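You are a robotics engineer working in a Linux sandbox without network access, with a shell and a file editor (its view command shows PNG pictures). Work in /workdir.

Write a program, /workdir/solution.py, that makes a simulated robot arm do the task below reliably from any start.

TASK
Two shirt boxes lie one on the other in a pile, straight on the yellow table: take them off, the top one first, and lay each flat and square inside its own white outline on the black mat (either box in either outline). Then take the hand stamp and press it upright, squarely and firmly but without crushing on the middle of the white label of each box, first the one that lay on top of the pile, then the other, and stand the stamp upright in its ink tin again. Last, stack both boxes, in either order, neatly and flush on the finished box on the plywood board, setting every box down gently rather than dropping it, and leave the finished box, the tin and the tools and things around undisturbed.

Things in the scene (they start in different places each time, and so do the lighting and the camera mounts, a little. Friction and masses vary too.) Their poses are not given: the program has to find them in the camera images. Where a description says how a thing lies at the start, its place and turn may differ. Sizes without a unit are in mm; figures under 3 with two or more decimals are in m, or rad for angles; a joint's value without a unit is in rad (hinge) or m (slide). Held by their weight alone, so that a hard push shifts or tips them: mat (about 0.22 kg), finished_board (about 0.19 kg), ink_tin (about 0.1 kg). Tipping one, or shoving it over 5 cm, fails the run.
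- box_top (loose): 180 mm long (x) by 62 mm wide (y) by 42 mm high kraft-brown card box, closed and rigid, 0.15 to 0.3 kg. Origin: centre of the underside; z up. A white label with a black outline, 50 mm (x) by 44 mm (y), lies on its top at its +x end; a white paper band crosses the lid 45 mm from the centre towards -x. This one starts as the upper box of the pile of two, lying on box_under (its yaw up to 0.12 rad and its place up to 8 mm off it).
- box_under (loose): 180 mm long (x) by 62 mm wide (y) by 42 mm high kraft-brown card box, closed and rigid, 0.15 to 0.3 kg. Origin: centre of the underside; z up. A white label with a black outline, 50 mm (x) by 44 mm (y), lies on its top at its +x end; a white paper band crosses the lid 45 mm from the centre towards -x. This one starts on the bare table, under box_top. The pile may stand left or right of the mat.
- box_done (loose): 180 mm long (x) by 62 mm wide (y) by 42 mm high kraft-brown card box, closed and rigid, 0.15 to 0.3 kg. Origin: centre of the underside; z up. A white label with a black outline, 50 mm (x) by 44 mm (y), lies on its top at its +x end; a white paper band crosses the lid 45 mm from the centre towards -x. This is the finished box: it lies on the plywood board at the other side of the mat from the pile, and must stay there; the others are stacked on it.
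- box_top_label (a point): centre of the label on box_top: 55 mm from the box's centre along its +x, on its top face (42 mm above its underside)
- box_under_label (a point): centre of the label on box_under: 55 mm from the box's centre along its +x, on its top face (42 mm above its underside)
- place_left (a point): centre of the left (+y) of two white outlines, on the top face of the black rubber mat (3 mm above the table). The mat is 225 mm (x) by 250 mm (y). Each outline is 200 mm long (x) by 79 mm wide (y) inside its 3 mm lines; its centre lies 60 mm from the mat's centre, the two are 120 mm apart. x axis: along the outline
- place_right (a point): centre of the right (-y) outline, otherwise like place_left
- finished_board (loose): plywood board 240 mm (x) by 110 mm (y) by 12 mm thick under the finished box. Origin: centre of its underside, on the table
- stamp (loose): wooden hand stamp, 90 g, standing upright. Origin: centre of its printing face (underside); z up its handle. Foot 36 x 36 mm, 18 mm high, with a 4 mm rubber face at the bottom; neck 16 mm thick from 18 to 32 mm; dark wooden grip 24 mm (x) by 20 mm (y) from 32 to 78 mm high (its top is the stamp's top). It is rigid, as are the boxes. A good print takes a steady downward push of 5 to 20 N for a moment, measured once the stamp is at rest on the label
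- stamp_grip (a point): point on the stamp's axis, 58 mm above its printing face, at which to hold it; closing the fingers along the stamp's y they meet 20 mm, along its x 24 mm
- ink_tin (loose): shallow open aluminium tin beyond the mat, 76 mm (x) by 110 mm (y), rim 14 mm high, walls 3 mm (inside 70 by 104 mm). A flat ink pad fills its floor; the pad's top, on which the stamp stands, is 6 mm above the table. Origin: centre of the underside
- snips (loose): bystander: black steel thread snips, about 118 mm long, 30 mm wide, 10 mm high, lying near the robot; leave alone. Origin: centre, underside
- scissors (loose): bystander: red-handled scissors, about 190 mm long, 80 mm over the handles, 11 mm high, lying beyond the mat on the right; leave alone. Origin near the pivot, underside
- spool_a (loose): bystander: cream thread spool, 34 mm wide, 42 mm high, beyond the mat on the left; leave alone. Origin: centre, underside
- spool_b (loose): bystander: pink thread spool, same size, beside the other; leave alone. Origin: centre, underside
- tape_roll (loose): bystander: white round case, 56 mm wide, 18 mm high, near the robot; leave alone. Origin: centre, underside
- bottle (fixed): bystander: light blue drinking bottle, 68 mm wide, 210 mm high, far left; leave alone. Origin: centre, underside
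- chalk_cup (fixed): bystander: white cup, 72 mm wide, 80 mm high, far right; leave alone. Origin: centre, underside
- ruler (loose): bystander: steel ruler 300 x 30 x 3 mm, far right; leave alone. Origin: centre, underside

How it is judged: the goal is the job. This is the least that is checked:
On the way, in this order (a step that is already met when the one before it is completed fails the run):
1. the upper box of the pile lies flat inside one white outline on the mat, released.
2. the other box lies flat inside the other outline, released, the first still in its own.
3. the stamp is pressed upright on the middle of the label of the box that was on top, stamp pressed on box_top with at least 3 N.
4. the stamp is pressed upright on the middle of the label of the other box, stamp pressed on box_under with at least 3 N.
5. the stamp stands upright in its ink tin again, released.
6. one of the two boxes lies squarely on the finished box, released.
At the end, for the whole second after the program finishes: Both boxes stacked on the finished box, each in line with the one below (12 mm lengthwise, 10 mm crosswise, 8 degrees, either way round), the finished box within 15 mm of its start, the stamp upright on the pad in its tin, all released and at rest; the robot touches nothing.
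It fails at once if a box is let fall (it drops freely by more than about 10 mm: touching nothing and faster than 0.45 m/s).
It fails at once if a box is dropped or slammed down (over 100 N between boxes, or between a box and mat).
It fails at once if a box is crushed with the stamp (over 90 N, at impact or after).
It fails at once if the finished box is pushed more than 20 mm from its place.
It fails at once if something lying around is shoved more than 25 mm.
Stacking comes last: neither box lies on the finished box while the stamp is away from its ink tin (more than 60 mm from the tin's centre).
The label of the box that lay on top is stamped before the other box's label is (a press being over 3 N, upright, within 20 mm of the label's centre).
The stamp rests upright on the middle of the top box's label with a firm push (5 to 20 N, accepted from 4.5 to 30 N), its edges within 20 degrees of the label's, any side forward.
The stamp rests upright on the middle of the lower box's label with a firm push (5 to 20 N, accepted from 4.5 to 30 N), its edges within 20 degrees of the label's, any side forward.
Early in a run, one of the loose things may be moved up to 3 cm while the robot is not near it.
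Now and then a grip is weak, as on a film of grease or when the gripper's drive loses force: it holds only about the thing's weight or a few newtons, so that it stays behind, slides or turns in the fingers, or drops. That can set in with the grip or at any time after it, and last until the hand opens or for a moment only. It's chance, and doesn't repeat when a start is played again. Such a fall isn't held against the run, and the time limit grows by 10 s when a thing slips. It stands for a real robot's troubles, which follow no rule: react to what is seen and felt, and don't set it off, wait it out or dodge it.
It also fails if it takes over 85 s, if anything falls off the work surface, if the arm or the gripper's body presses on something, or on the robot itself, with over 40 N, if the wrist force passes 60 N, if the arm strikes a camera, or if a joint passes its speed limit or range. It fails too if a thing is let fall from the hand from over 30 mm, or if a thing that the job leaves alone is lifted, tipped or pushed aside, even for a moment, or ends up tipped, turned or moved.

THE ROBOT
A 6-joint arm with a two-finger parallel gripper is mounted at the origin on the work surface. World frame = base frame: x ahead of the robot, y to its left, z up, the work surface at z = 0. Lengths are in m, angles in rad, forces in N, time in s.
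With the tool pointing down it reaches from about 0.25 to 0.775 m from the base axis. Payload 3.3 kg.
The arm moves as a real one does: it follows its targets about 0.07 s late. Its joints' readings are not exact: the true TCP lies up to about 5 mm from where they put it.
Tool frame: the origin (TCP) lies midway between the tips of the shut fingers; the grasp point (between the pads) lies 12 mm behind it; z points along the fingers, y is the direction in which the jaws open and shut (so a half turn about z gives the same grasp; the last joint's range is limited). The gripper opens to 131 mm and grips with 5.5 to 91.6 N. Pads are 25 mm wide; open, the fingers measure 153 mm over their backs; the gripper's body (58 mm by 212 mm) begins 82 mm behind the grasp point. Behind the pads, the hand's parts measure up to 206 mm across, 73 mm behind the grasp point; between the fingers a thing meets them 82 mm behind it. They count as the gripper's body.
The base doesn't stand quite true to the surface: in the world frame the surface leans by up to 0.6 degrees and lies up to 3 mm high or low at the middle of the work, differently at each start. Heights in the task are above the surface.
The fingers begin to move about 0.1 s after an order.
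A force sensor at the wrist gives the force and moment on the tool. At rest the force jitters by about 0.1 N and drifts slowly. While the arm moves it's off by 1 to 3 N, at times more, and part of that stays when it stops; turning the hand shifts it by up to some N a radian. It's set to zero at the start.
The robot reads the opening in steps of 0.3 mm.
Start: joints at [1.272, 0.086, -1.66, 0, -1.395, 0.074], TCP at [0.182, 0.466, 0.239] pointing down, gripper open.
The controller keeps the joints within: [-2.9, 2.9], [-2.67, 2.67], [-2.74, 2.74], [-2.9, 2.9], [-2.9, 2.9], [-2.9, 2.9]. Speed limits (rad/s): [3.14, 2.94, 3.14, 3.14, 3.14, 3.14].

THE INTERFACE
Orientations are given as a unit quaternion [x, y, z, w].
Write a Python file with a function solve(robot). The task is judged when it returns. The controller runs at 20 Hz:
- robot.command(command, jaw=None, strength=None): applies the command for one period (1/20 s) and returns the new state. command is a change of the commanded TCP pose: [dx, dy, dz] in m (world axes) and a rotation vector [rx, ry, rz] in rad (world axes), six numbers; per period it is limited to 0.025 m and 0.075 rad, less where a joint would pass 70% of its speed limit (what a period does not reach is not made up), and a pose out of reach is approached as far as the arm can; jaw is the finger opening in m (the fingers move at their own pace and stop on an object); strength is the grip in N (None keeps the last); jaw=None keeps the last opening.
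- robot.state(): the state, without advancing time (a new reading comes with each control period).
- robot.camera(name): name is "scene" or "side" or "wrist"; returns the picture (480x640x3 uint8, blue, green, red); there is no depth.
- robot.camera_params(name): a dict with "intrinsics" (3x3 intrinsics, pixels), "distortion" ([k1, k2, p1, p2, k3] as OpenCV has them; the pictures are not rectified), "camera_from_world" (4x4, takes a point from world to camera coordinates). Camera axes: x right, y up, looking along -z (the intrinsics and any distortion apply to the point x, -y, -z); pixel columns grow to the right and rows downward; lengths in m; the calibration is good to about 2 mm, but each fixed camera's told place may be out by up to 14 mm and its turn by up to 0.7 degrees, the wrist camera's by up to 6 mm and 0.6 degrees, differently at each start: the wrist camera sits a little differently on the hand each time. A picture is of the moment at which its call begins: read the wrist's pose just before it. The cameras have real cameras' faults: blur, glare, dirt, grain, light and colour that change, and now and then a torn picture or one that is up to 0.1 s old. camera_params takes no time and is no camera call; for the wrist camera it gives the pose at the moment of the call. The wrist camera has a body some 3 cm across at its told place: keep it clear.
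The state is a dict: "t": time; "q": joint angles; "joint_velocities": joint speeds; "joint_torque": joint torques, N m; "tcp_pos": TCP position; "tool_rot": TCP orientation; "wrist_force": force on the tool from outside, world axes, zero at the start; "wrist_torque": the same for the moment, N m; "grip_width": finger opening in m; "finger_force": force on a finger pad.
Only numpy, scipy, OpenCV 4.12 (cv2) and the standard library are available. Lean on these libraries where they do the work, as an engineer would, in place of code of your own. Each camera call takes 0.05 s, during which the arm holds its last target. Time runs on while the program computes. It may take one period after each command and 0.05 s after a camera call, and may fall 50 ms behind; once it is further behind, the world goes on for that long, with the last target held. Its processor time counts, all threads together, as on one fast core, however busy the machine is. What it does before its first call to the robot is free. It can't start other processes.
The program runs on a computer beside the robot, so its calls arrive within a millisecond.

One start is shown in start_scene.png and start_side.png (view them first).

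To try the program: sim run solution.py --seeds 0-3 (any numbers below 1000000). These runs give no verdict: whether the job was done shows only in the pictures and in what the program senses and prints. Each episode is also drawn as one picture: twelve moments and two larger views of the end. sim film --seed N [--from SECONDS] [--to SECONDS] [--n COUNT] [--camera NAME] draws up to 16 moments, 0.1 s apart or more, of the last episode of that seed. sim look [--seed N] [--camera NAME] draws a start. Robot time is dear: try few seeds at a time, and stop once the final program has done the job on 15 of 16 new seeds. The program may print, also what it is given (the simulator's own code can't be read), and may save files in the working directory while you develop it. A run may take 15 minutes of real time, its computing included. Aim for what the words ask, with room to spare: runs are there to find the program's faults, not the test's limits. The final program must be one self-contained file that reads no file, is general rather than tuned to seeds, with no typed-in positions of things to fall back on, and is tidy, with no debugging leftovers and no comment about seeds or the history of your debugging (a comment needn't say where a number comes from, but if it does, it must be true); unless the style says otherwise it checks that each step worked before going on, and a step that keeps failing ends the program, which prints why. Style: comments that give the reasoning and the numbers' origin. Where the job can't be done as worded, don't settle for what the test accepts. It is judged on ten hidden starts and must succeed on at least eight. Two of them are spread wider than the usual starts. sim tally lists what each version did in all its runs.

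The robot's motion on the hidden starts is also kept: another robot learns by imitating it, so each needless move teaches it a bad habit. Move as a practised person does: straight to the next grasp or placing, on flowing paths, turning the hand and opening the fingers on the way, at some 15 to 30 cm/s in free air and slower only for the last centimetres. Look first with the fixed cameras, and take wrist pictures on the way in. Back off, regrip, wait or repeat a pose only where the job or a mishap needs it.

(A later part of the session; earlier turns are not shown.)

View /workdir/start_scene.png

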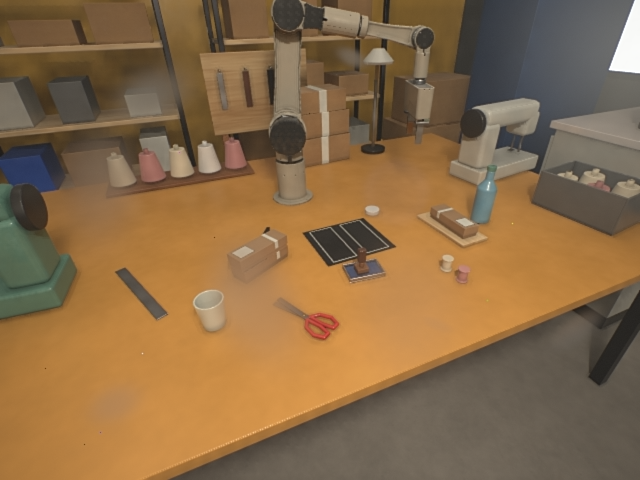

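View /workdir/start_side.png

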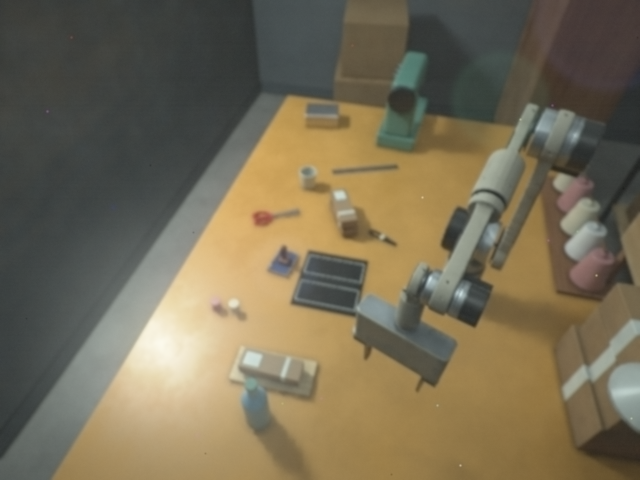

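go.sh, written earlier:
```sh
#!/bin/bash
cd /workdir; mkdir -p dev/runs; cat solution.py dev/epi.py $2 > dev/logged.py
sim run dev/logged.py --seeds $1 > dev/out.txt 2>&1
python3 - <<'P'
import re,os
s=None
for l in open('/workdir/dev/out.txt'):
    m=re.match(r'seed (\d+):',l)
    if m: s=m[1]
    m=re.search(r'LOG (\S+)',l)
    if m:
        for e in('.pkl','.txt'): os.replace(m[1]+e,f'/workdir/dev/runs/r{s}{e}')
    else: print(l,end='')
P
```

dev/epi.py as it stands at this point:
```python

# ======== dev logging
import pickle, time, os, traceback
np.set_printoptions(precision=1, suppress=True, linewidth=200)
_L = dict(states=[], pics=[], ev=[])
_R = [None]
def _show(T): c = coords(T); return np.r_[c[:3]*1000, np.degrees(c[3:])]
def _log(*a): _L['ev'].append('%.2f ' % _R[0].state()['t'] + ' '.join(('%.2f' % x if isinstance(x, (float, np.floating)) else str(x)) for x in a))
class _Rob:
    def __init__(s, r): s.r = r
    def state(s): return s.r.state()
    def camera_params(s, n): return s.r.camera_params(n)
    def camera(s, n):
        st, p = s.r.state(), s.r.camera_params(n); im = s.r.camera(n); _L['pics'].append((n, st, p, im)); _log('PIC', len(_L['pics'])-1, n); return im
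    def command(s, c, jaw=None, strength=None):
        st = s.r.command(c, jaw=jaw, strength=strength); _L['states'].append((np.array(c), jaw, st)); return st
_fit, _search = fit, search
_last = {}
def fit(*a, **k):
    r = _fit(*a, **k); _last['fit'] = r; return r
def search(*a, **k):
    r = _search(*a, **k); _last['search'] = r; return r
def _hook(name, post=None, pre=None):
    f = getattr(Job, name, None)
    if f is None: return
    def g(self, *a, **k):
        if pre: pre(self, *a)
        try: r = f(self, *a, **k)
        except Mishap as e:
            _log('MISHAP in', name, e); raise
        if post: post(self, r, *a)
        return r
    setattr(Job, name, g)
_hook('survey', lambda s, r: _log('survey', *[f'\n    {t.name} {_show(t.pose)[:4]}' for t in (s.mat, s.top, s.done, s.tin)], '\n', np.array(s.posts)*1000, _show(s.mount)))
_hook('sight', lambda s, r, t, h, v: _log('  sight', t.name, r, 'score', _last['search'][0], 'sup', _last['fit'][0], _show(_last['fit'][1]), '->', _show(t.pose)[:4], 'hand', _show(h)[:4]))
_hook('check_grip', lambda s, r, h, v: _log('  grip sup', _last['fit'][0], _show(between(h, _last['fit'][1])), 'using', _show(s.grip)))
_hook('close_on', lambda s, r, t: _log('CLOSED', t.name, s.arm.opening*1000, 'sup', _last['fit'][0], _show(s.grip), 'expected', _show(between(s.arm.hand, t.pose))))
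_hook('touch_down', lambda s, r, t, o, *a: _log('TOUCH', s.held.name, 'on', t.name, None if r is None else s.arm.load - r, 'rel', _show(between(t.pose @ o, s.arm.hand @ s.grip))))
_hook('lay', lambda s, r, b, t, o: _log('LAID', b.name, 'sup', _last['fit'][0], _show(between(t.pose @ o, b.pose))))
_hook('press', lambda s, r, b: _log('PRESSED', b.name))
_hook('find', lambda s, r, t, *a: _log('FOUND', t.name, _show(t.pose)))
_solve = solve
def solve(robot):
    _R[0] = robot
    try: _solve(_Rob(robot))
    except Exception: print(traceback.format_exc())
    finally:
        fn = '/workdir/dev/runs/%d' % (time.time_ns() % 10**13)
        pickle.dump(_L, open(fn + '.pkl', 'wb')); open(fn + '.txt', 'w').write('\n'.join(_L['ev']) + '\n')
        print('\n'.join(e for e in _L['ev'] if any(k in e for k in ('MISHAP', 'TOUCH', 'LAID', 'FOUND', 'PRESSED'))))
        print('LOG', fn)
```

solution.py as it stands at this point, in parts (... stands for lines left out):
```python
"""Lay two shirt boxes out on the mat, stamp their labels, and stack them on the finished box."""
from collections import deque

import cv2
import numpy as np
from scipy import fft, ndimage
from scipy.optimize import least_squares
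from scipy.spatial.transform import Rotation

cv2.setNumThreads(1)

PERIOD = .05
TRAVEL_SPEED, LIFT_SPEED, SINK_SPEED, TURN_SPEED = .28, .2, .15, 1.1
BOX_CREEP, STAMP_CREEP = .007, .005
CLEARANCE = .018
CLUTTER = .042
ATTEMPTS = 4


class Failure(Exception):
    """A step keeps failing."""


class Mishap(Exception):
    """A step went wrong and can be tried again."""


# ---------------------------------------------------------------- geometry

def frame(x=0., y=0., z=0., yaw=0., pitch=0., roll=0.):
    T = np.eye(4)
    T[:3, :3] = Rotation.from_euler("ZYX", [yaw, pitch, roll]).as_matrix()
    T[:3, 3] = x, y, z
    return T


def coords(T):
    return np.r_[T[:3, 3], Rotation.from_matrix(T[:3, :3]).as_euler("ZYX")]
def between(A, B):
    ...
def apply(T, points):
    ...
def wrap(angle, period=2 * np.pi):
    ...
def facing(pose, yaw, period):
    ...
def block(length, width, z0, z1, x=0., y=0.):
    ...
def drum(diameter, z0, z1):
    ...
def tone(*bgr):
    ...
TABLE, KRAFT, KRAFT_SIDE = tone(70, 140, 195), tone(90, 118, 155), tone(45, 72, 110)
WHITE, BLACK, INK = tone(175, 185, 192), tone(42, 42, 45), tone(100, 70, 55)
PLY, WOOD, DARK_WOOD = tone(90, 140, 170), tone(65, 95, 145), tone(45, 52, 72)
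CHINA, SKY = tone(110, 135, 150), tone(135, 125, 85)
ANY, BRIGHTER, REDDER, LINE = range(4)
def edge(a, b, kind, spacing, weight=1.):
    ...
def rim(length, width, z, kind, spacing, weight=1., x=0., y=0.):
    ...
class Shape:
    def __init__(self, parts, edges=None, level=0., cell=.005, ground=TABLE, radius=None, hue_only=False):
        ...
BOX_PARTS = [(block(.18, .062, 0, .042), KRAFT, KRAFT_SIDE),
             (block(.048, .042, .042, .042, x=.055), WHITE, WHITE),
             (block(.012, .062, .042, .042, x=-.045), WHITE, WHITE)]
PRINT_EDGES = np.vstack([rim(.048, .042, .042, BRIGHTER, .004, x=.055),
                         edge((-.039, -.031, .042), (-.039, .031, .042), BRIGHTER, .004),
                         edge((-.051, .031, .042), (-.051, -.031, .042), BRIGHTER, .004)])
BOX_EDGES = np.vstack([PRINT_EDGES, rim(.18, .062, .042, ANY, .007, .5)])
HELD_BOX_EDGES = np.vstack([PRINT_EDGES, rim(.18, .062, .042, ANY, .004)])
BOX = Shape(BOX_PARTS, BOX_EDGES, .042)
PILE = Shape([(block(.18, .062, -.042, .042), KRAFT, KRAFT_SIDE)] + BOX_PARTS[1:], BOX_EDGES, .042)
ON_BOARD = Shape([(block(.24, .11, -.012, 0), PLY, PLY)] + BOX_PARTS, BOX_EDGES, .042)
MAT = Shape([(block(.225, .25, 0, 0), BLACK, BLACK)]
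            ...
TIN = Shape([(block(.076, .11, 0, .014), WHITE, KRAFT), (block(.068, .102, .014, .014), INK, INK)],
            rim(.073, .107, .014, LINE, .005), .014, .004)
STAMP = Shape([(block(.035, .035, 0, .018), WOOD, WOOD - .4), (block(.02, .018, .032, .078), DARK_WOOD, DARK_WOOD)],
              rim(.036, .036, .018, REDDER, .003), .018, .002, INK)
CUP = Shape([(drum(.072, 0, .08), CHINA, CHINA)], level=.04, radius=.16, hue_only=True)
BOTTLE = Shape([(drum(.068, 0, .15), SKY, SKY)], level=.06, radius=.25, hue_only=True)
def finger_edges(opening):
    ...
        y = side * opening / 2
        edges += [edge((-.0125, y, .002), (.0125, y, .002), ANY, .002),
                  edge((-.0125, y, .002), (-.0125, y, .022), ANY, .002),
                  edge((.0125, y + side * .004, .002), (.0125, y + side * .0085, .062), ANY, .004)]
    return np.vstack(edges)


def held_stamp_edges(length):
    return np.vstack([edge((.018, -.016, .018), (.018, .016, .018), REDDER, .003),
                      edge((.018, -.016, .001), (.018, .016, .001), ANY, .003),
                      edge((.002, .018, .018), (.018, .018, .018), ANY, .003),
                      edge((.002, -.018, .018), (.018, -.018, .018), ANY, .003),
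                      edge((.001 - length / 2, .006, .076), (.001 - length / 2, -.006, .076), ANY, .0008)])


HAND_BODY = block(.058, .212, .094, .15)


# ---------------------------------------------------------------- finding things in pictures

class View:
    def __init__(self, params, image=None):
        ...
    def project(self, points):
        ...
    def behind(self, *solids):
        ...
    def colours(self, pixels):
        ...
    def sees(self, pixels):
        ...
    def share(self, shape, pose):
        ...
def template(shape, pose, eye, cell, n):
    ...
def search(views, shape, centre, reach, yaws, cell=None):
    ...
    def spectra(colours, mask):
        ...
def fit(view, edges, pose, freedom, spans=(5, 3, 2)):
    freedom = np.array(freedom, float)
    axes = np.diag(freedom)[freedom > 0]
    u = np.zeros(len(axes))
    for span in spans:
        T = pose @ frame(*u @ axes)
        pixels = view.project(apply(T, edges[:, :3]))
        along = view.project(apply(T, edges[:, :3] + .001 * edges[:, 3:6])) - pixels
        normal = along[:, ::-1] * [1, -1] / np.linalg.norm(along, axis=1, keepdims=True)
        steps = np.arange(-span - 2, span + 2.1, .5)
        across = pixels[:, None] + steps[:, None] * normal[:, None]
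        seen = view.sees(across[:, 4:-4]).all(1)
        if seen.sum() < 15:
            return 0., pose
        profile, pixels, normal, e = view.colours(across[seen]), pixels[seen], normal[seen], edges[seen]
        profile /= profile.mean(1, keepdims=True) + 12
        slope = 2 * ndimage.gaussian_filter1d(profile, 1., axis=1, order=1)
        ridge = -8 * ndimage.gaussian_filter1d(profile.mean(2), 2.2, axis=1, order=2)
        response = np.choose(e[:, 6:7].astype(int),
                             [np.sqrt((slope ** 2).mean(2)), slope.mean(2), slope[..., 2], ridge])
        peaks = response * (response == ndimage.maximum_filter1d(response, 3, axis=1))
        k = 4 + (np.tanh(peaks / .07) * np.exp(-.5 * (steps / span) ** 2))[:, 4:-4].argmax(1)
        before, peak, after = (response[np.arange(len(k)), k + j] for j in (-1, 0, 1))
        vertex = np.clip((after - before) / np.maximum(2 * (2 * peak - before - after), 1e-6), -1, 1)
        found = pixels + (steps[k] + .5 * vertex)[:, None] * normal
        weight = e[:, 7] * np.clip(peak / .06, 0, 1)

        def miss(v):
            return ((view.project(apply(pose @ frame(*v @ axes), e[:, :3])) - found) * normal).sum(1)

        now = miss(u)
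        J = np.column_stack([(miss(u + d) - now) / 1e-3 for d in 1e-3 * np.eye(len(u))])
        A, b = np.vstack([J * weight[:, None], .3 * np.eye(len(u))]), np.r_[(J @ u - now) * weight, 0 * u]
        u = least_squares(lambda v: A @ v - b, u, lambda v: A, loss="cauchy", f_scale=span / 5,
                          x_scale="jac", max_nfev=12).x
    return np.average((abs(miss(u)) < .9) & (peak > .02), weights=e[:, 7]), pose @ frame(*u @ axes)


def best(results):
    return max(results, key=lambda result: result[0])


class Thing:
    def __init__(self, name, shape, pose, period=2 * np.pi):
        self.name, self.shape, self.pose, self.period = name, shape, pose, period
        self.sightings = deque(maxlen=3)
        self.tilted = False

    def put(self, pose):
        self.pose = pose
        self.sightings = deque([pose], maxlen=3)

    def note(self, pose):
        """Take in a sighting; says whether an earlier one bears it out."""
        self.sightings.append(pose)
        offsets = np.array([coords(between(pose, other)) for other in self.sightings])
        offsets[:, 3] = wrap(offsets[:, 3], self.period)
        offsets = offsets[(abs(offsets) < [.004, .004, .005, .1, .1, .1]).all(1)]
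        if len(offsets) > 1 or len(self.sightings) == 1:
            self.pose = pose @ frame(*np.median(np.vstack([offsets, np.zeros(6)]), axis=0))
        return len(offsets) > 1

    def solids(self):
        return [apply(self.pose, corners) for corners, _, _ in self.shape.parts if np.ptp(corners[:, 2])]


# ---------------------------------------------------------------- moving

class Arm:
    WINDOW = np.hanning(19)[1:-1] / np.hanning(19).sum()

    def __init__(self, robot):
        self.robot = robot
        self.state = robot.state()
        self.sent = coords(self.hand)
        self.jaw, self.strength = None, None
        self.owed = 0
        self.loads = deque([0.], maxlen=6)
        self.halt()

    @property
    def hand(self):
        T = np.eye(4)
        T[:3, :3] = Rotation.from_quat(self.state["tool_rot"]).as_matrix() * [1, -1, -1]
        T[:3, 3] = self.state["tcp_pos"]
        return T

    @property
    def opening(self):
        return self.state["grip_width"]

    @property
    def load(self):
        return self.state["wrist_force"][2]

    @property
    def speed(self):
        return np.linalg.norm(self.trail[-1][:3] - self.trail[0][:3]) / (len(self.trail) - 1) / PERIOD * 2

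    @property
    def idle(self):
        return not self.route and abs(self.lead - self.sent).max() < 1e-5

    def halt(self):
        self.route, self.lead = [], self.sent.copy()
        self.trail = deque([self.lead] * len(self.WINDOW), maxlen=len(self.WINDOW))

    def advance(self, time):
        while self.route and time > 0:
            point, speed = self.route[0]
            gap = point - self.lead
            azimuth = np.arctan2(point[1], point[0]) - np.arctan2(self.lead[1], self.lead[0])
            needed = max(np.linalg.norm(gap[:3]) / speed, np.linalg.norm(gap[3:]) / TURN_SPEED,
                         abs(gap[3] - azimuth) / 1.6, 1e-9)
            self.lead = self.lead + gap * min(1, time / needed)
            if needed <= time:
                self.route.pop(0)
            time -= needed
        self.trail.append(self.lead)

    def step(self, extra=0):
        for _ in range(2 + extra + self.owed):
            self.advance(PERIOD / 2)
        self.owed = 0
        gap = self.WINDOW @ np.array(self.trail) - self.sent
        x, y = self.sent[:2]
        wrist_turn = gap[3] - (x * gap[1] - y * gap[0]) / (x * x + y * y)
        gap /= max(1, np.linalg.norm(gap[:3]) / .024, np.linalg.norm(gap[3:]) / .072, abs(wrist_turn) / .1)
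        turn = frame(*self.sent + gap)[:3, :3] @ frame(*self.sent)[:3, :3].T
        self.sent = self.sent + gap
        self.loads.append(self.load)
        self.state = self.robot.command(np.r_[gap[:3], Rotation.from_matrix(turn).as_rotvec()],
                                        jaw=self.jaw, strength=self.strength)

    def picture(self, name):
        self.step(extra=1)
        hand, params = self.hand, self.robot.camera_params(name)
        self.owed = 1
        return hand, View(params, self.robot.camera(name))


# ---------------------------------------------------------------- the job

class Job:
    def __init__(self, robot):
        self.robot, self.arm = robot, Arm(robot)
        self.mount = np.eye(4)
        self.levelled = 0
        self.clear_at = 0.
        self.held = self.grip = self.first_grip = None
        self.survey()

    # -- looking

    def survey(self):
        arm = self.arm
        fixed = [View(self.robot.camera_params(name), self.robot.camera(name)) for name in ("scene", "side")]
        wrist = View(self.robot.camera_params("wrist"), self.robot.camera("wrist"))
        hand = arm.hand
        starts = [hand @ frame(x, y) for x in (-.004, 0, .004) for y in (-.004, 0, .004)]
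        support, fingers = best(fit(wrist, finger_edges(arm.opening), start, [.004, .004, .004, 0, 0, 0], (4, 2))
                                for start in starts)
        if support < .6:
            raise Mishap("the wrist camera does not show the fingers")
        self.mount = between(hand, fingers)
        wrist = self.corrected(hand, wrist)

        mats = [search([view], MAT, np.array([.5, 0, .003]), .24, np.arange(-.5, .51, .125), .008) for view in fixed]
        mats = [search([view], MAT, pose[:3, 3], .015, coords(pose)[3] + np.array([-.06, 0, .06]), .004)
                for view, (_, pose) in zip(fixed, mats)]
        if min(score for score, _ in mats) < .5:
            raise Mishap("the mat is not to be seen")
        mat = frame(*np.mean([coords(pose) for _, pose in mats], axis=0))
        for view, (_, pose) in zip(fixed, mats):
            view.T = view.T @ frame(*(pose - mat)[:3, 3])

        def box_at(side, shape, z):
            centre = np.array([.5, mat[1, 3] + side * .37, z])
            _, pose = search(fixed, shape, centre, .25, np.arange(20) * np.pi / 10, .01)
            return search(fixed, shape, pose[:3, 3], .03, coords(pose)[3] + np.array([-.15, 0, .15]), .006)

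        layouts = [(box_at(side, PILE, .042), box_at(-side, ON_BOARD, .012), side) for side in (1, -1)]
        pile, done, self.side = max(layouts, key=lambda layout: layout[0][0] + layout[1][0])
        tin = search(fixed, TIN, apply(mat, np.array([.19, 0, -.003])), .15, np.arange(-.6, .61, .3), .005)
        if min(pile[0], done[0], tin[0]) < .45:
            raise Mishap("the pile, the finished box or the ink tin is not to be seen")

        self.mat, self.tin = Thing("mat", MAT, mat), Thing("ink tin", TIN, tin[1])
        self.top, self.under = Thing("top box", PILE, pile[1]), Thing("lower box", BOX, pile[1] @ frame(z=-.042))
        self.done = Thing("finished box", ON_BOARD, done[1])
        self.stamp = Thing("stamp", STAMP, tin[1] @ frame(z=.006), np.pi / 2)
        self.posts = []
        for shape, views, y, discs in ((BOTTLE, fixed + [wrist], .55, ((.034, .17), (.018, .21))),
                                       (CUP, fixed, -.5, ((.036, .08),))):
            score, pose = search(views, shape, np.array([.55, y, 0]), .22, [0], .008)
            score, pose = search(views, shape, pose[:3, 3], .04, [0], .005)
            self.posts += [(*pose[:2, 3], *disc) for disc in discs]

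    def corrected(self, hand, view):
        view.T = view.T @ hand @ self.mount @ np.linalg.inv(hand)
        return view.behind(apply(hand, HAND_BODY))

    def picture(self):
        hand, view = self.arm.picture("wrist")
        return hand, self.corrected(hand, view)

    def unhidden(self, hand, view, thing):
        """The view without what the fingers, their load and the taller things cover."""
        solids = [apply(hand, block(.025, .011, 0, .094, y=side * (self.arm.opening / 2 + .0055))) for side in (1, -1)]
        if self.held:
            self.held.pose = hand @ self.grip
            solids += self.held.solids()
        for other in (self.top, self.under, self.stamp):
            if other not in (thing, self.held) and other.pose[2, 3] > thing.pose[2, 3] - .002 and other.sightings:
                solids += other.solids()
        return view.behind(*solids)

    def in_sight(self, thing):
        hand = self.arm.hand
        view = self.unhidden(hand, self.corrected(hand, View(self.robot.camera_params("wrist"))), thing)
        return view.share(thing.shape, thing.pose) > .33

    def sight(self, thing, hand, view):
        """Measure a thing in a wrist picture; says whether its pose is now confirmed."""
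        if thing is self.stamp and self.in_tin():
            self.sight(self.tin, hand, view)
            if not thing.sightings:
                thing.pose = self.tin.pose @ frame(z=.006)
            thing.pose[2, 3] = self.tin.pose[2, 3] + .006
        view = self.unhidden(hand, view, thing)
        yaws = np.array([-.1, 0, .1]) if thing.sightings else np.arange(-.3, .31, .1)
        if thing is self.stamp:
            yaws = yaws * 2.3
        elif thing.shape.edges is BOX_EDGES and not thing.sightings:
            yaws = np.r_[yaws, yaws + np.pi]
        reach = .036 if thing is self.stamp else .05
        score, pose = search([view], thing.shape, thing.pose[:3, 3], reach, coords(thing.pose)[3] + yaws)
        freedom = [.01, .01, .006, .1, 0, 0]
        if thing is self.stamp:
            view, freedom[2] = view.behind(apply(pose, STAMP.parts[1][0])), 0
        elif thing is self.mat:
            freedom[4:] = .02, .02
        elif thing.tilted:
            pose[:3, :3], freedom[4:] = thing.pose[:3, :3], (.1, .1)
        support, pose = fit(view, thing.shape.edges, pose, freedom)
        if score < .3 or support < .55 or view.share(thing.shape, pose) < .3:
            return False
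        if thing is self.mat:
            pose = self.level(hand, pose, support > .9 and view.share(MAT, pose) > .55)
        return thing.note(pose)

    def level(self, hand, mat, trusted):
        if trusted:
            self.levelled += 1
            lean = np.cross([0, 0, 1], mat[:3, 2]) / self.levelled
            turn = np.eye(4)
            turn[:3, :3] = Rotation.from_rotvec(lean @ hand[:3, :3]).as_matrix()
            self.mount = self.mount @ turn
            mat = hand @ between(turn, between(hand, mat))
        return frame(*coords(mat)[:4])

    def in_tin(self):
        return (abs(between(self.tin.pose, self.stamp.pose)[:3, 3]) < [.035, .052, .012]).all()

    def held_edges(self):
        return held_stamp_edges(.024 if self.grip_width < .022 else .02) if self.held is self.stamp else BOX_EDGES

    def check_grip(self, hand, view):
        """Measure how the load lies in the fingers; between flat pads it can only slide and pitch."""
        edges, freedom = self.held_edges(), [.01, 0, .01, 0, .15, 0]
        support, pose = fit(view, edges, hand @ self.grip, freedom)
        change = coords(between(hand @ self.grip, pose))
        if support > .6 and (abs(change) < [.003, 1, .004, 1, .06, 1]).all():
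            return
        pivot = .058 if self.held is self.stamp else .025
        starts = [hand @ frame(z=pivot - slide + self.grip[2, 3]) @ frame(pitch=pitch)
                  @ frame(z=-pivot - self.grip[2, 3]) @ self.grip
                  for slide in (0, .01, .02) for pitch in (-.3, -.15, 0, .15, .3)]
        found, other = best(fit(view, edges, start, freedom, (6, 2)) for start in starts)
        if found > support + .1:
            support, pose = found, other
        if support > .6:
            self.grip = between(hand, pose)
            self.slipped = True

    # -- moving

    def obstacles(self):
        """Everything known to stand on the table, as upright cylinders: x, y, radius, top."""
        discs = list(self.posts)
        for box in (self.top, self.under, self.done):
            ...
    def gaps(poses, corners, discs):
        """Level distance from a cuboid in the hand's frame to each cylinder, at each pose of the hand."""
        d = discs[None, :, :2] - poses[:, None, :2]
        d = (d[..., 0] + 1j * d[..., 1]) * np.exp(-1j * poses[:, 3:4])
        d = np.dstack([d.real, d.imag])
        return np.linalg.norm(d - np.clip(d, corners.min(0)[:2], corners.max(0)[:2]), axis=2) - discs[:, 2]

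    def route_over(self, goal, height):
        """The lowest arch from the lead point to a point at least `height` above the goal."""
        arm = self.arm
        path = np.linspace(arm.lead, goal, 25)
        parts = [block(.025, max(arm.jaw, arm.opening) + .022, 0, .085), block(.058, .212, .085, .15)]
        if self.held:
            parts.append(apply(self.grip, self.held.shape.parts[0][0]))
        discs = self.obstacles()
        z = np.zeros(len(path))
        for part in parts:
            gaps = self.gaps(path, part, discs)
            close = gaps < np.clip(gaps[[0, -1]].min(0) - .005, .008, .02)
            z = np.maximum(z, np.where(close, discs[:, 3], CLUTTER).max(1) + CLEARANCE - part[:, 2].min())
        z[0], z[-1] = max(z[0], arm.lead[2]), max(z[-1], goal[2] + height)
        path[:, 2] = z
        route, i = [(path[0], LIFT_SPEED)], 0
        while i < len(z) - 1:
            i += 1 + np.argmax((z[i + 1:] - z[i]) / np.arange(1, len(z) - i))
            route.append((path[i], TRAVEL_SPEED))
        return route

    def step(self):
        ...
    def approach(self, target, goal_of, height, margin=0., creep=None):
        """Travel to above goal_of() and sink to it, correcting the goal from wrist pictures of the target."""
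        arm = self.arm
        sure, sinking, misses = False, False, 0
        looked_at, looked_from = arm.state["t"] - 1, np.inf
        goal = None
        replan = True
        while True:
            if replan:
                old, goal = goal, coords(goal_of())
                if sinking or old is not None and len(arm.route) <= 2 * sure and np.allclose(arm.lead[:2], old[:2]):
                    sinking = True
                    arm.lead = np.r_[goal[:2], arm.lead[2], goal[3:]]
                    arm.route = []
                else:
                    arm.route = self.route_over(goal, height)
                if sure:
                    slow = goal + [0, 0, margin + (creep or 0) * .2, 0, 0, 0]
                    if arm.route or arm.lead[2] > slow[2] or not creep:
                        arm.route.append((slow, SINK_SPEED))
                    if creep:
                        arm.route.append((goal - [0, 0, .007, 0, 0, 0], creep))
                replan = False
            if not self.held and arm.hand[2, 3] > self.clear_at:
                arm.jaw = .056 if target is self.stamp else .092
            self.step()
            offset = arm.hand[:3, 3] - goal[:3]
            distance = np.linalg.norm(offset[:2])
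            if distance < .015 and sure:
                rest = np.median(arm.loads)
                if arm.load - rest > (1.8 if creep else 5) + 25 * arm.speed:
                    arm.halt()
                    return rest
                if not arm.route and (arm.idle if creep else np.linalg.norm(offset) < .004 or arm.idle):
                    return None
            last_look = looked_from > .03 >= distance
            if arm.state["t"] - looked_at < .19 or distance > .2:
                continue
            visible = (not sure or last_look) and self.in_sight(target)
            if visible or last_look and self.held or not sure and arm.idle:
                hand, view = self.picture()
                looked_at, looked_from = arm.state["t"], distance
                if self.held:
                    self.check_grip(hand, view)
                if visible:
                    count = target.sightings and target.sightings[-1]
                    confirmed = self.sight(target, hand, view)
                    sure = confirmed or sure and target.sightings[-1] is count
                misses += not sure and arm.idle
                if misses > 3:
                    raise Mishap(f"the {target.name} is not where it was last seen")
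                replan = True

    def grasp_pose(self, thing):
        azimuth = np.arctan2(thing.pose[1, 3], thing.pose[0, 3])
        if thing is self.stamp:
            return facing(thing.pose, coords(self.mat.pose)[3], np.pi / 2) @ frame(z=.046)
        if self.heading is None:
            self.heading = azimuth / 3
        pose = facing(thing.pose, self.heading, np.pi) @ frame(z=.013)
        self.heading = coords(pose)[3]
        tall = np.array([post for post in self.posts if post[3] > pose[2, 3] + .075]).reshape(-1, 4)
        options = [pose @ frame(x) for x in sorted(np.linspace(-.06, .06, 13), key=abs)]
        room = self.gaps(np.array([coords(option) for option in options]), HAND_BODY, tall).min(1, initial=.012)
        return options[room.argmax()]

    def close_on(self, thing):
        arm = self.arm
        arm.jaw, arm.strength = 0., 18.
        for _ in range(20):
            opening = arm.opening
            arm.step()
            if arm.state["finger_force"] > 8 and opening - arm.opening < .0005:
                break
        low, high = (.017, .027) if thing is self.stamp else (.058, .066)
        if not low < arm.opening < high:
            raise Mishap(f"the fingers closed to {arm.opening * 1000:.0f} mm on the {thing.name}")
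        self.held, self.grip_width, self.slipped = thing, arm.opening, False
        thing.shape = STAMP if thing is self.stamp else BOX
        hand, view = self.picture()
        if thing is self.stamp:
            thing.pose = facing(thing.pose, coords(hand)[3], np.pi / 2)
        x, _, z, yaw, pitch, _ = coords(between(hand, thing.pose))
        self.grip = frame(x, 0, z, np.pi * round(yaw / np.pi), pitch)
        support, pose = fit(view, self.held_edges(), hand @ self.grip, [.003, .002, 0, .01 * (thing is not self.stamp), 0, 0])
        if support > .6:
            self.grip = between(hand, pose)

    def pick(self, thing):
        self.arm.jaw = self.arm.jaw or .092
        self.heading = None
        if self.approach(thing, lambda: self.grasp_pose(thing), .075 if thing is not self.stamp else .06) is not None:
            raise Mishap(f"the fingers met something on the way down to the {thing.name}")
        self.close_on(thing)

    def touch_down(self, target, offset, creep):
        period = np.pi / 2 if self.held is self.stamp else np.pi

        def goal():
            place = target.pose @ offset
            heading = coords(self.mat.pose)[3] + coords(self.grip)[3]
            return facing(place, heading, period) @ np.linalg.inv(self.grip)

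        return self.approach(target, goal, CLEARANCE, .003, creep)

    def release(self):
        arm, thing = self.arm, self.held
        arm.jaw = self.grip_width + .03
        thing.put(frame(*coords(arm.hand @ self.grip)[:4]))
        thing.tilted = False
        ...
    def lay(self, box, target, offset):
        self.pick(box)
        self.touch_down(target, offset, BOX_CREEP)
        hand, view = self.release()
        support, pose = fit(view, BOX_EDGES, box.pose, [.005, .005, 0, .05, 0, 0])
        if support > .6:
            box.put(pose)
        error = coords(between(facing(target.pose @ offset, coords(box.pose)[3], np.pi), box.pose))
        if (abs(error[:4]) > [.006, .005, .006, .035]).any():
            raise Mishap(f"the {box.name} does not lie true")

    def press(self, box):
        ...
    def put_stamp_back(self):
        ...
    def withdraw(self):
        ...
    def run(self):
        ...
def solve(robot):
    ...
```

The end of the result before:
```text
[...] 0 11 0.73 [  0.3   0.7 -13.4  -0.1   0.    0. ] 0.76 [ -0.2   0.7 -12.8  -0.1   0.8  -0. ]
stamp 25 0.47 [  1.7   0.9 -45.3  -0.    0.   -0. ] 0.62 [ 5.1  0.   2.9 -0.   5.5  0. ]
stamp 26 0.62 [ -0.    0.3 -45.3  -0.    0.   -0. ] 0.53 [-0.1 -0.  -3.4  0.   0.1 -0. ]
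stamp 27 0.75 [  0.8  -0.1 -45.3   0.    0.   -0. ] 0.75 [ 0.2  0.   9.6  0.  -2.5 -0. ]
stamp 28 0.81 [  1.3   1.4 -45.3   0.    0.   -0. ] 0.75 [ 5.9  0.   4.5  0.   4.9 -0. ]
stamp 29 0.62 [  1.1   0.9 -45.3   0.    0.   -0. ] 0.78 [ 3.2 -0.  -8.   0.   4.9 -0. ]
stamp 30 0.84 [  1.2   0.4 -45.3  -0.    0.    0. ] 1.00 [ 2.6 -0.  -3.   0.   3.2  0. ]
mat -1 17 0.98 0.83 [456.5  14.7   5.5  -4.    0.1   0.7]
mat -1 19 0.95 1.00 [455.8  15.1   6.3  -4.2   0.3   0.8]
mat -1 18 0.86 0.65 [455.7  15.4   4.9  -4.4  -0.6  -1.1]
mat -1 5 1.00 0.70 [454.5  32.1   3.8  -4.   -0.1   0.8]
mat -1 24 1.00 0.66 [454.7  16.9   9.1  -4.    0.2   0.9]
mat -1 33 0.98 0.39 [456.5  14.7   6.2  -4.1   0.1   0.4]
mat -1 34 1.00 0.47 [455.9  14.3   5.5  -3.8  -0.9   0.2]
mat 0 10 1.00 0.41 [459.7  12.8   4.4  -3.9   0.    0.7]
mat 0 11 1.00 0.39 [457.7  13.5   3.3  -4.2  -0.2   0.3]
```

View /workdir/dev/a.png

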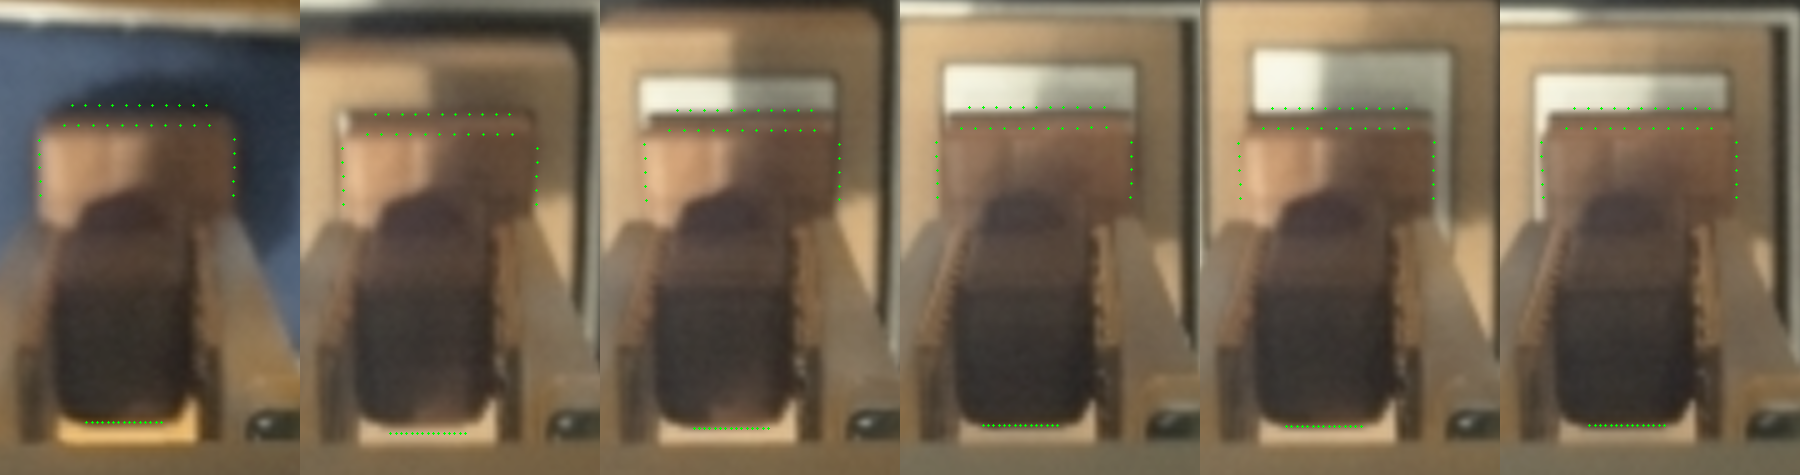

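```bash
cd /workdir; python3 - <<'E'
s=open('solution.py').read()
def rep(a,b,new):
    global s
    i=s.index(a); j=s.index(b,i) if b else len(s); s=s[:i]+new+s[j:]
rep("class Mishap","# ----",'''class Mishap(Exception):
    """A step went wrong and can be tried again once `thing` has been found anew."""

    def __init__(self, why, thing=None):
        super().__init__(why)
        self.thing = thing


''')
rep("def held_stamp_edges","HAND_BODY",'''def held_stamp_edges(length):
    return np.vstack([edge((.017, -.016, .018), (.017, .016, .018), REDDER, .003),
                      edge((.018, -.016, .004), (.018, .016, .004), ANY, .003),
                      edge((.002, .018, .018), (.018, .018, .018), ANY, .003),
                      edge((.002, -.018, .018), (.018, -.018, .018), ANY, .003),
                      edge((.0018 - length / 2, .006, .076), (.0018 - length / 2, -.006, .076), ANY, .0008)])


''')
rep("        now = miss(u)\n","    return np.average((abs",'''        now = miss(u)
        J = np.column_stack([(miss(u + d) - now) / 1e-3 for d in 1e-3 * np.eye(len(u))])
        wanted = J @ u - now
        for scale in span / np.array([2, 4, 5, 5]):
            w = weight ** 2 / (1 + ((J @ u - wanted) / scale) ** 2)
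            u = np.linalg.solve(J.T * w @ J + .5 * np.eye(len(u)), J.T * w @ wanted)
''')
s=s.replace("from scipy.optimize import least_squares\n","")
rep("class Thing:","    def solids",'''class Thing:
    LAGS = np.array([.005, .035, .065, .095])

    def __init__(self, name, shape, pose, period=2 * np.pi):
        self.name, self.shape, self.pose, self.period = name, shape, pose, period
        self.sightings = deque(maxlen=4)
        self.tilted = False

    def put(self, pose):
        self.pose = pose
        self.sightings.clear()
        self.note(pose, np.zeros(6), 0.)

    def note(self, pose, drift, distance):
        """Take in a sighting; says whether an earlier one bears it out."""
        sigma = np.r_[np.full(3, .001 + .014 * distance), .03, .04, .04]
        self.sightings.append((coords(pose) + self.LAGS[:, None] * drift, sigma ** 2 + (.015 * drift) ** 2))
        options, variance = map(np.array, zip(*self.sightings))
        options[..., 3] = options[-1, 0, 3] + wrap(options[..., 3] - options[-1, 0, 3], self.period)
        stale = 2. * (self.LAGS > .02)
        gaps = options[-1][:, None, None] - options
        cost = (gaps ** 2 / (variance + variance[-1])[:, None]).sum(3) + stale
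        cost = cost[np.minimum(cost.min(2), 9).sum(1).__add__(stale).argmin()]
        agree, lag = np.flatnonzero(cost.min(1) < 9), cost.argmin(1)
        if len(agree) > 1 or len(options) == 1:
            self.pose = frame(*np.average(options[agree, lag[agree]], axis=0, weights=1 / variance[agree]))
        return len(agree) > 1

'''.replace("np.minimum(cost.min(2), 9).sum(1).__add__(stale).argmin()","np.argmin(np.minimum(cost.min(2), 9).sum(1) + stale)"))
s=s.replace('''        self.step(extra=1)
        hand, params = self.hand, self.robot.camera_params(name)
        self.owed = 1
        return hand, View(params, self.robot.camera(name))
''','''        before, then = self.hand, self.state["t"]
        self.step(extra=1)
        self.owed = 1
        view = View(self.robot.camera_params(name), self.robot.camera(name))
        view.hand, view.rewind, view.interval = self.hand, before @ np.linalg.inv(self.hand), self.state["t"] - then
        return view
''')
s=s.replace("        self.levelled = 0\n","").replace("self.held = self.grip = self.first_grip = None","self.held = self.grip = None")
s=s.replace('''        wrist = self.corrected(hand, wrist)
''','''        wrist.hand = hand
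        wrist = self.corrected(wrist)
''')
rep("    def corrected(self","    # -- moving",'''    def corrected(self, view):
        view.T = view.T @ view.hand @ self.mount @ np.linalg.inv(view.hand)
        return view.behind(apply(view.hand, HAND_BODY))

    def picture(self):
        return self.corrected(self.arm.picture("wrist"))

    def unhidden(self, view, thing):
        """The view without what the fingers, their load and the taller things cover."""
        solids = [apply(view.hand, block(.025, .011, 0, .094, y=side * (self.arm.opening / 2 + .0055)))
                  for side in (1, -1)]
        if self.held:
            self.held.pose = view.hand @ self.grip
            solids += self.held.solids()
        for other in (self.top, self.under, self.stamp):
            if other not in (thing, self.held) and other.pose[2, 3] > thing.pose[2, 3] - .01 and other.sightings:
                solids += other.solids()
        return view.behind(*solids)

    def share(self, thing):
        """How much of a thing a wrist picture taken now would show."""
        view = View(self.robot.camera_params("wrist"))
        view.hand = self.arm.hand
        return self.unhidden(self.corrected(view), thing).share(thing.shape, thing.pose)

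    def sight(self, thing, view):
        """Measure a thing in a wrist picture; says whether its pose is now confirmed, None if it isn't seen."""
        if thing is self.stamp and self.in_tin():
            self.sight(self.tin, view)
            if not thing.sightings:
                thing.pose = self.tin.pose @ frame(z=.006)
            thing.pose[2, 3] = self.tin.pose[2, 3] + .006
        view = self.unhidden(view, thing)
        pose, freedom = thing.pose, [.01, .01, .006, .1, .1 * thing.tilted, .1 * thing.tilted]
        partial = view.share(thing.shape, pose) < .33
        if partial:
            freedom = [.003, .003, 0, .01, 0, 0]
        elif not thing.tilted:
            yaws = np.array([-.1, 0, .1]) if thing.sightings else np.arange(-.3, .31, .1)
            if thing is self.stamp:
                yaws = yaws * 2.3
            elif thing.shape.edges is BOX_EDGES and not thing.sightings:
                yaws = np.r_[yaws, yaws + np.pi]
            reach = .036 if thing is self.stamp else .05
            _, pose = search([view], thing.shape, pose[:3, 3], reach, coords(pose)[3] + yaws)
        if thing is self.stamp:
            view, freedom[2] = view.behind(apply(pose, STAMP.parts[1][0])), 0
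        support, pose = fit(view, thing.shape.edges, pose, freedom)
        if support < .6 or not (partial and thing.sightings) and view.share(thing.shape, pose) < .3:
            return None
        drift = coords(view.rewind @ pose) - coords(pose)
        drift[3] = wrap(drift[3])
        distance = np.linalg.norm((pose - view.hand)[:2, 3]) + .3 * abs(pose - view.hand)[2, 3]
        return thing.note(pose, drift / view.interval, distance)

    def in_tin(self):
        return (abs(between(self.tin.pose, self.stamp.pose)[:3, 3]) < [.035, .052, .012]).all()

    def check_grip(self, view):
        """Measure how the load lies in the fingers; between flat pads it can only slide and pitch."""
        pivot = frame(z=.012 if self.held is self.stamp else .02)
        load = between(pivot, self.grip)
        edges = held_stamp_edges(.024 if self.grip_width < .022 else .02) if self.held is self.stamp else HELD_BOX_EDGES
        edges = np.hstack([apply(load, edges[:, :3]), edges[:, 3:6] @ load[:3, :3].T, edges[:, 6:]])
        unmoved, _ = fit(view, edges, view.hand @ pivot, [.0005, .0005, 0, 0, 0, 0], (2, 2))
        if unmoved > .7:
            return
        freedom = [.004 * (self.held is not self.stamp), 0, .01, 0, .1, 0]
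        support, pose = best(fit(view, edges, view.hand @ pivot @ frame(z=-slide, pitch=pitch), freedom, (6, 2))
                             for slide in (0, .01, .02) for pitch in (-.3, -.15, 0, .15, .3))
        _, _, slide, _, pitch, _ = coords(between(view.hand @ pivot, pose))
        limit = 2 if self.held is self.stamp else 1
        if support > max(.7, unmoved + .2) and (abs(slide) > .003 * limit or abs(pitch) > .05 * limit):
            self.grip = between(view.hand, pose @ load)
            self.slipped = True

''')
rep("    def route_over","    def grasp_pose",'''    def route_over(self, goal, height, wary):
        """The lowest arch from the lead point to a point at least `height` above the goal."""
        arm = self.arm
        path = np.linspace(arm.lead, goal, 25)
        parts = [block(.025, max(arm.jaw, arm.opening) + .022, 0, .085), block(.058, .212, .085, .15)]
        if self.held:
            parts.append(apply(self.grip, self.held.shape.parts[0][0]))
        discs = self.obstacles()
        z = np.zeros(len(path))
        for part in parts:
            gaps = self.gaps(path, part, discs)
            close = gaps < np.clip(gaps[[0, -1]].min(0) - .005, .008, .02)
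            z = np.maximum(z, np.where(close, discs[:, 3], CLUTTER).max(1) + CLEARANCE - part[:, 2].min())
        z[0], z[-1] = max(z[0], arm.lead[2], self.lift_to), max(z[-1], goal[2] + height)
        corners = [0]
        while corners[-1] < len(z) - 1:
            i = corners[-1]
            corners.append(i + 1 + np.argmax((z[i + 1:] - z[i]) / np.arange(1, len(z) - i)))
        path[:, 2] = np.interp(range(len(z)), corners, z[corners])
        return [(path[0], LIFT_SPEED)] + [(point, SINK_SPEED if np.linalg.norm((point - goal)[:2]) < wary else TRAVEL_SPEED)
                                          for point in path[1:]]

    def step(self):
        arm = self.arm
        arm.step()
        if arm.lead[2] >= self.lift_to:
            self.lift_to = 0.
        if self.held and arm.opening < self.grip_width - .008:
            thing, self.held = self.held, None
            thing.pose = arm.hand @ self.grip
            raise Mishap(f"the {thing.name} slipped out of the fingers", thing)

    def approach(self, target, goal_of, height, creep=0., margin=0.):
        """Travel to above goal_of() and sink to it, correcting the goal from wrist pictures of the target."""
        arm = self.arm
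        hidden_at_goal = self.held not in (None, self.stamp) and target is not self.mat
        sure, misses, looked_at, had_last_look = False, 0, -1., False

        def plan(old):
            goal = coords(goal_of())
            above = old is not None and np.allclose(arm.lead[:2], old[:2])
            if above and np.linalg.norm((goal - old)[:2]) < .008 and not self.lift_to:
                arm.lead, arm.route = np.r_[goal[:2], arm.lead[2], goal[3:]], []
            else:
                arm.route = self.route_over(goal, height, .12 * hidden_at_goal)
            if sure:
                slow = goal + [0, 0, margin + creep * .2, 0, 0, 0]
                if arm.route or arm.lead[2] > slow[2] or not creep:
                    arm.route.append((slow, SINK_SPEED))
                if creep:
                    arm.route.append((goal - [0, 0, .008, 0, 0, 0], creep))
            return goal

        goal = plan(None)
        while True:
            if not self.held and arm.hand[2, 3] > self.clear_at:
                arm.jaw = .056 if target is self.stamp else .092
            self.step()
            offset = arm.hand[:3, 3] - goal[:3]
            distance = np.linalg.norm(offset[:2])
            if distance < .015 and sure:
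                rest = np.median(arm.loads)
                if arm.load - rest > (2.5 if creep and arm.speed < .015 and offset[2] < .01 else 8):
                    arm.halt()
                    return rest
                if arm.idle or not creep and not arm.route and np.linalg.norm(offset) < .004:
                    return None
            last_look = distance < .012 and not had_last_look
            if distance > .2 or arm.state["t"] - looked_at < .14:
                continue
            wanted = not sure or last_look or hidden_at_goal and arm.state["t"] - looked_at > .24
            visible = wanted and self.share(target) > (.12 if distance < .03 and target.sightings else .33)
            if visible or last_look and self.held or not sure and arm.idle:
                view = self.picture()
                had_last_look |= last_look
                if self.held:
                    self.check_grip(view)
                confirmed = self.sight(target, view) if visible else None
                looked_at = arm.state["t"]
                if sure and confirmed is False and np.allclose(arm.lead[:2], goal[:2]):
                    arm.halt()
                if confirmed is not None and not (sure and hidden_at_goal):
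                    sure = confirmed
                misses += not sure and arm.idle
                if misses > 3:
                    raise Mishap(f"the {target.name} is not where it was last seen", target)
                goal = plan(goal)

''')
s=s.replace("        self.clear_at = 0.\n","        self.clear_at = self.lift_to = 0.\n")
rep("        hand, view = self.picture()\n        if thing is self.stamp:","    def pick",'''        view = self.picture()
        hand = view.hand
        if thing is self.stamp:
            thing.pose = facing(thing.pose, coords(hand)[3], np.pi / 2)
        x, _, z, yaw, pitch, _ = coords(between(hand, thing.pose))
        self.grip = frame(x, 0, z, np.pi * round(yaw / np.pi), pitch)
        if thing is not self.stamp:
            support, pose = fit(view, HELD_BOX_EDGES, hand @ self.grip, [.003, .002, .003, .01, 0, 0])
            if support > .6:
                self.grip = between(hand, pose)
        self.lift_to = hand[2, 3] + .045

''')
s=s.replace('''on the {thing.name}")
        self.held, self''','''on the {thing.name}", thing)
        self.held, self''')
s=s.replace('''way down to the {thing.name}")
''','''way down to the {thing.name}", thing)
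        if thing is self.top and not self.under.sightings and thing.shape is PILE:
            self.under.pose = thing.pose @ frame(z=-.042)
''')
s=s.replace("        return self.approach(target, goal, CLEARANCE, .003, creep)\n",'''        rest = self.approach(target, goal, CLEARANCE, creep, .005 if target is self.done else .003)
        above = self.arm.hand[2, 3] - goal()[2, 3]
        if above > .01:
            self.check_grip(self.picture())
            above = self.arm.hand[2, 3] - goal()[2, 3]
        if above > .01 and self.held is not self.stamp:
            raise Mishap(f"the {self.held.name} met something {above * 1000:.0f} mm above the {target.name}", target)
        return rest
''')
rep("        hand, view = self.release()","        error = coords",'''        view = self.release()
        support, pose = fit(view, HELD_BOX_EDGES, box.pose, [.005, .005, .002, .05, 0, 0])
        if support > .6:
            box.put(pose)
        if target is self.mat:
            support, pose = fit(self.unhidden(view, target), MAT.edges, target.pose, [.003, .003, .003, .02, 0, 0])
            if support > .8:
                target.put(pose)
''')
open('solution.py','w').write(s)

e=open('dev/epi.py').read()
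e=e.replace("lambda s, r, t, h, v: _log('  sight'","lambda s, r, t, v: _log('  sight'").replace("'hand', _show(h)[:4]","'hand', _show(v.hand)[:4], 'v', -(v.rewind@v.hand-v.hand)[:3,3]/v.interval*1000")
e=e.replace("lambda s, r, h, v: _log('  grip sup', _last['fit'][0], _show(between(h, _last['fit'][1])), 'using', _show(s.grip))","lambda s, r, v: _log('  grip sup', _last['fit'][0], 'SLIPPED' if s.slipped else '', _show(s.grip))")
e=e.replace("('MISHAP',","('MISHAP', 'SLIPPED',")
open('dev/epi.py','w').write(e)
E
time dev/go.sh 0-3
```

```text
seed 0: ran (34.39 s, 0.34 s of it while the program computed)
  peaks (forces smoothed over 0.04 s; joint_speed as a share of its limit): {'wrist_N': 36.37, 'joint_speed': 0.7}
  printed:
    Stopped: the top box does not lie true
    9.62 TOUCH top box on mat 17.54 rel [ 0.   0.4 -2.5  0.  -0.  -0. ]
    9.87 LAID top box sup 0.98 [-2.   3.3  2.1  0.6 -0.   0. ]
    16.92 TOUCH lower box on mat 18.76 rel [ 0.2  0.7 -0.2  0.1 -0.1  0. ]
    17.17 LAID lower box sup 1.00 [ 0.7 -0.1  0.2  0.  -0.   0. ]
    21.52 TOUCH stamp on top box 5.89 rel [ 0.2  0.3  0.2  0.  -0.1 -0. ]
    22.32 PRESSED top box
    22.47   grip sup 0.28 SLIPPED [ 24.5   0.  -30.5   0.  -27.4  -0. ]
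    22.67   grip sup 0.44 SLIPPED [ 24.5   0.  -30.5   0.  -27.4  -0. ]
    23.22   grip sup 0.31 SLIPPED [ 24.5   0.  -30.5   0.  -27.4  -0. ]
    23.22 TOUCH stamp on lower box 34.68 rel [ 2.2  9.7 10.6 -0.2 -1.5  0.3]
    25.67 PRESSED lower box
    25.82   grip sup 0.34 SLIPPED [ 24.5   0.  -30.5   0.  -27.4  -0. ]
    26.67   grip sup 0.22 SLIPPED [ 24.5   0.  -30.5   0.  -27.4  -0. ]
    26.87 TOUCH stamp on ink tin 30.35 rel [ 0.8 -3.1  7.  -0.3 -0.1 -0.1]
    32.77 TOUCH top box on finished box 3.08 rel [ 6.9  2.  -1.5  0.2  1.1 -0.1]
    33.02 MISHAP in lay the top box does not lie true
seed 1: ran (14.79 s, 0.34 s of it while the program computed)
  peaks (forces smoothed over 0.04 s; joint_speed as a share of its limit): {'wrist_N': 9.83, 'joint_speed': 0.31}
  printed:
    Stopped: the lower box slipped out of the fingers
    8.64 TOUCH top box on mat 2.60 rel [   0.8    0.3    1.5 -180.     0.1   -0. ]
    8.89 LAID top box sup 1.00 [   1.     0.5   -0.6 -179.6   -0.    -0. ]
    13.49 MISHAP in touch_down the lower box slipped out of the fingers
    13.49 MISHAP in lay the lower box slipped out of the fingers
seed 2: ran (32.76 s, 0.66 s of it while the program computed)
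  peaks (forces smoothed over 0.04 s; joint_speed as a share of its limit): {'wrist_N': 11.84, 'joint_speed': 0.35}
  printed:
    Stopped: the finished box is not where it was last seen
    9.11 TOUCH top box on mat 14.37 rel [ 0.2  0.2 -1.7 -0.  -0.1 -0. ]
    9.36 LAID top box sup 1.00 [-0.5 -1.2 -1.1  0.6 -0.   0. ]
    15.86 TOUCH lower box on mat 5.58 rel [ 0.2  0.2 -2.2  0.  -0.1 -0. ]
    16.11 LAID lower box sup 1.00 [ 0.2 -0.1 -1.5  0.5  0.   0. ]
    20.46 TOUCH stamp on top box 6.58 rel [ 0.3  0.2  1.3  0.  -0.1 -0. ]
    21.06 PRESSED top box
    22.71 TOUCH stamp on lower box 7.85 rel [ 0.3  0.4  0.8 -0.  -0.1  0. ]
    23.31 PRESSED lower box
    26.01 TOUCH stamp on ink tin 6.32 rel [ 0.3 -0.  -0.2  0.  -0.1 -0. ]
    31.36 MISHAP in touch_down the finished box is not where it was last seen
    31.36 MISHAP in lay the finished box is not where it was last seen
seed 3: stopped at 29.22 s: the force at the wrist passed 60 N (29.22 s, 0.48 s of it while the program computed)
  peaks (forces smoothed over 0.04 s; joint_speed as a share of its limit): {'wrist_N': 75.51, 'joint_speed': 0.33}
  printed:
    8.68 TOUCH top box on mat 4.03 rel [  0.1   0.3  -1.3 180.    0.   -0. ]
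    8.93 LAID top box sup 1.00 [  -1.4    1.1    1.1 -179.8    0.    -0. ]
    15.48 TOUCH lower box on mat 8.49 rel [   0.2    0.4    0.1 -180.     0.1   -0. ]
    15.73 LAID lower box sup 1.00 [   0.7    0.4   -0.7 -179.7    0.     0. ]
    21.38 TOUCH stamp on top box 8.49 rel [  -0.1   -0.4   -1.5 -180.    -0.    -0. ]
    21.98 PRESSED top box
    23.73 TOUCH stamp on lower box 10.40 rel [ -0.2  -0.3   0.3 180.   -0.1   0. ]
    24.33 PRESSED lower box
    24.98   grip sup 0.44 SLIPPED [ -0.9  -0.  -55.6   0.    1.3  -0. ]
    25.68   grip sup 0.45 SLIPPED [ -8.4  -0.  -79.3  -0.    7.7  -0. ]
    27.28 TOUCH stamp on ink tin None rel [ 0.3  0.2 -7.5  0.  -0.1 -0. ]
seed 0 drawn, picture: /workdir/pics/film_20_0.png
seed 1 drawn, picture: /workdir/pics/film_20_1.png
seed 2 drawn, picture: /workdir/pics/film_20_2.png
seed 3 drawn, picture: /workdir/pics/film_20_3.png
4 run

real	1m48.882s
user	0m0.130s
sys	0m0.051s
```

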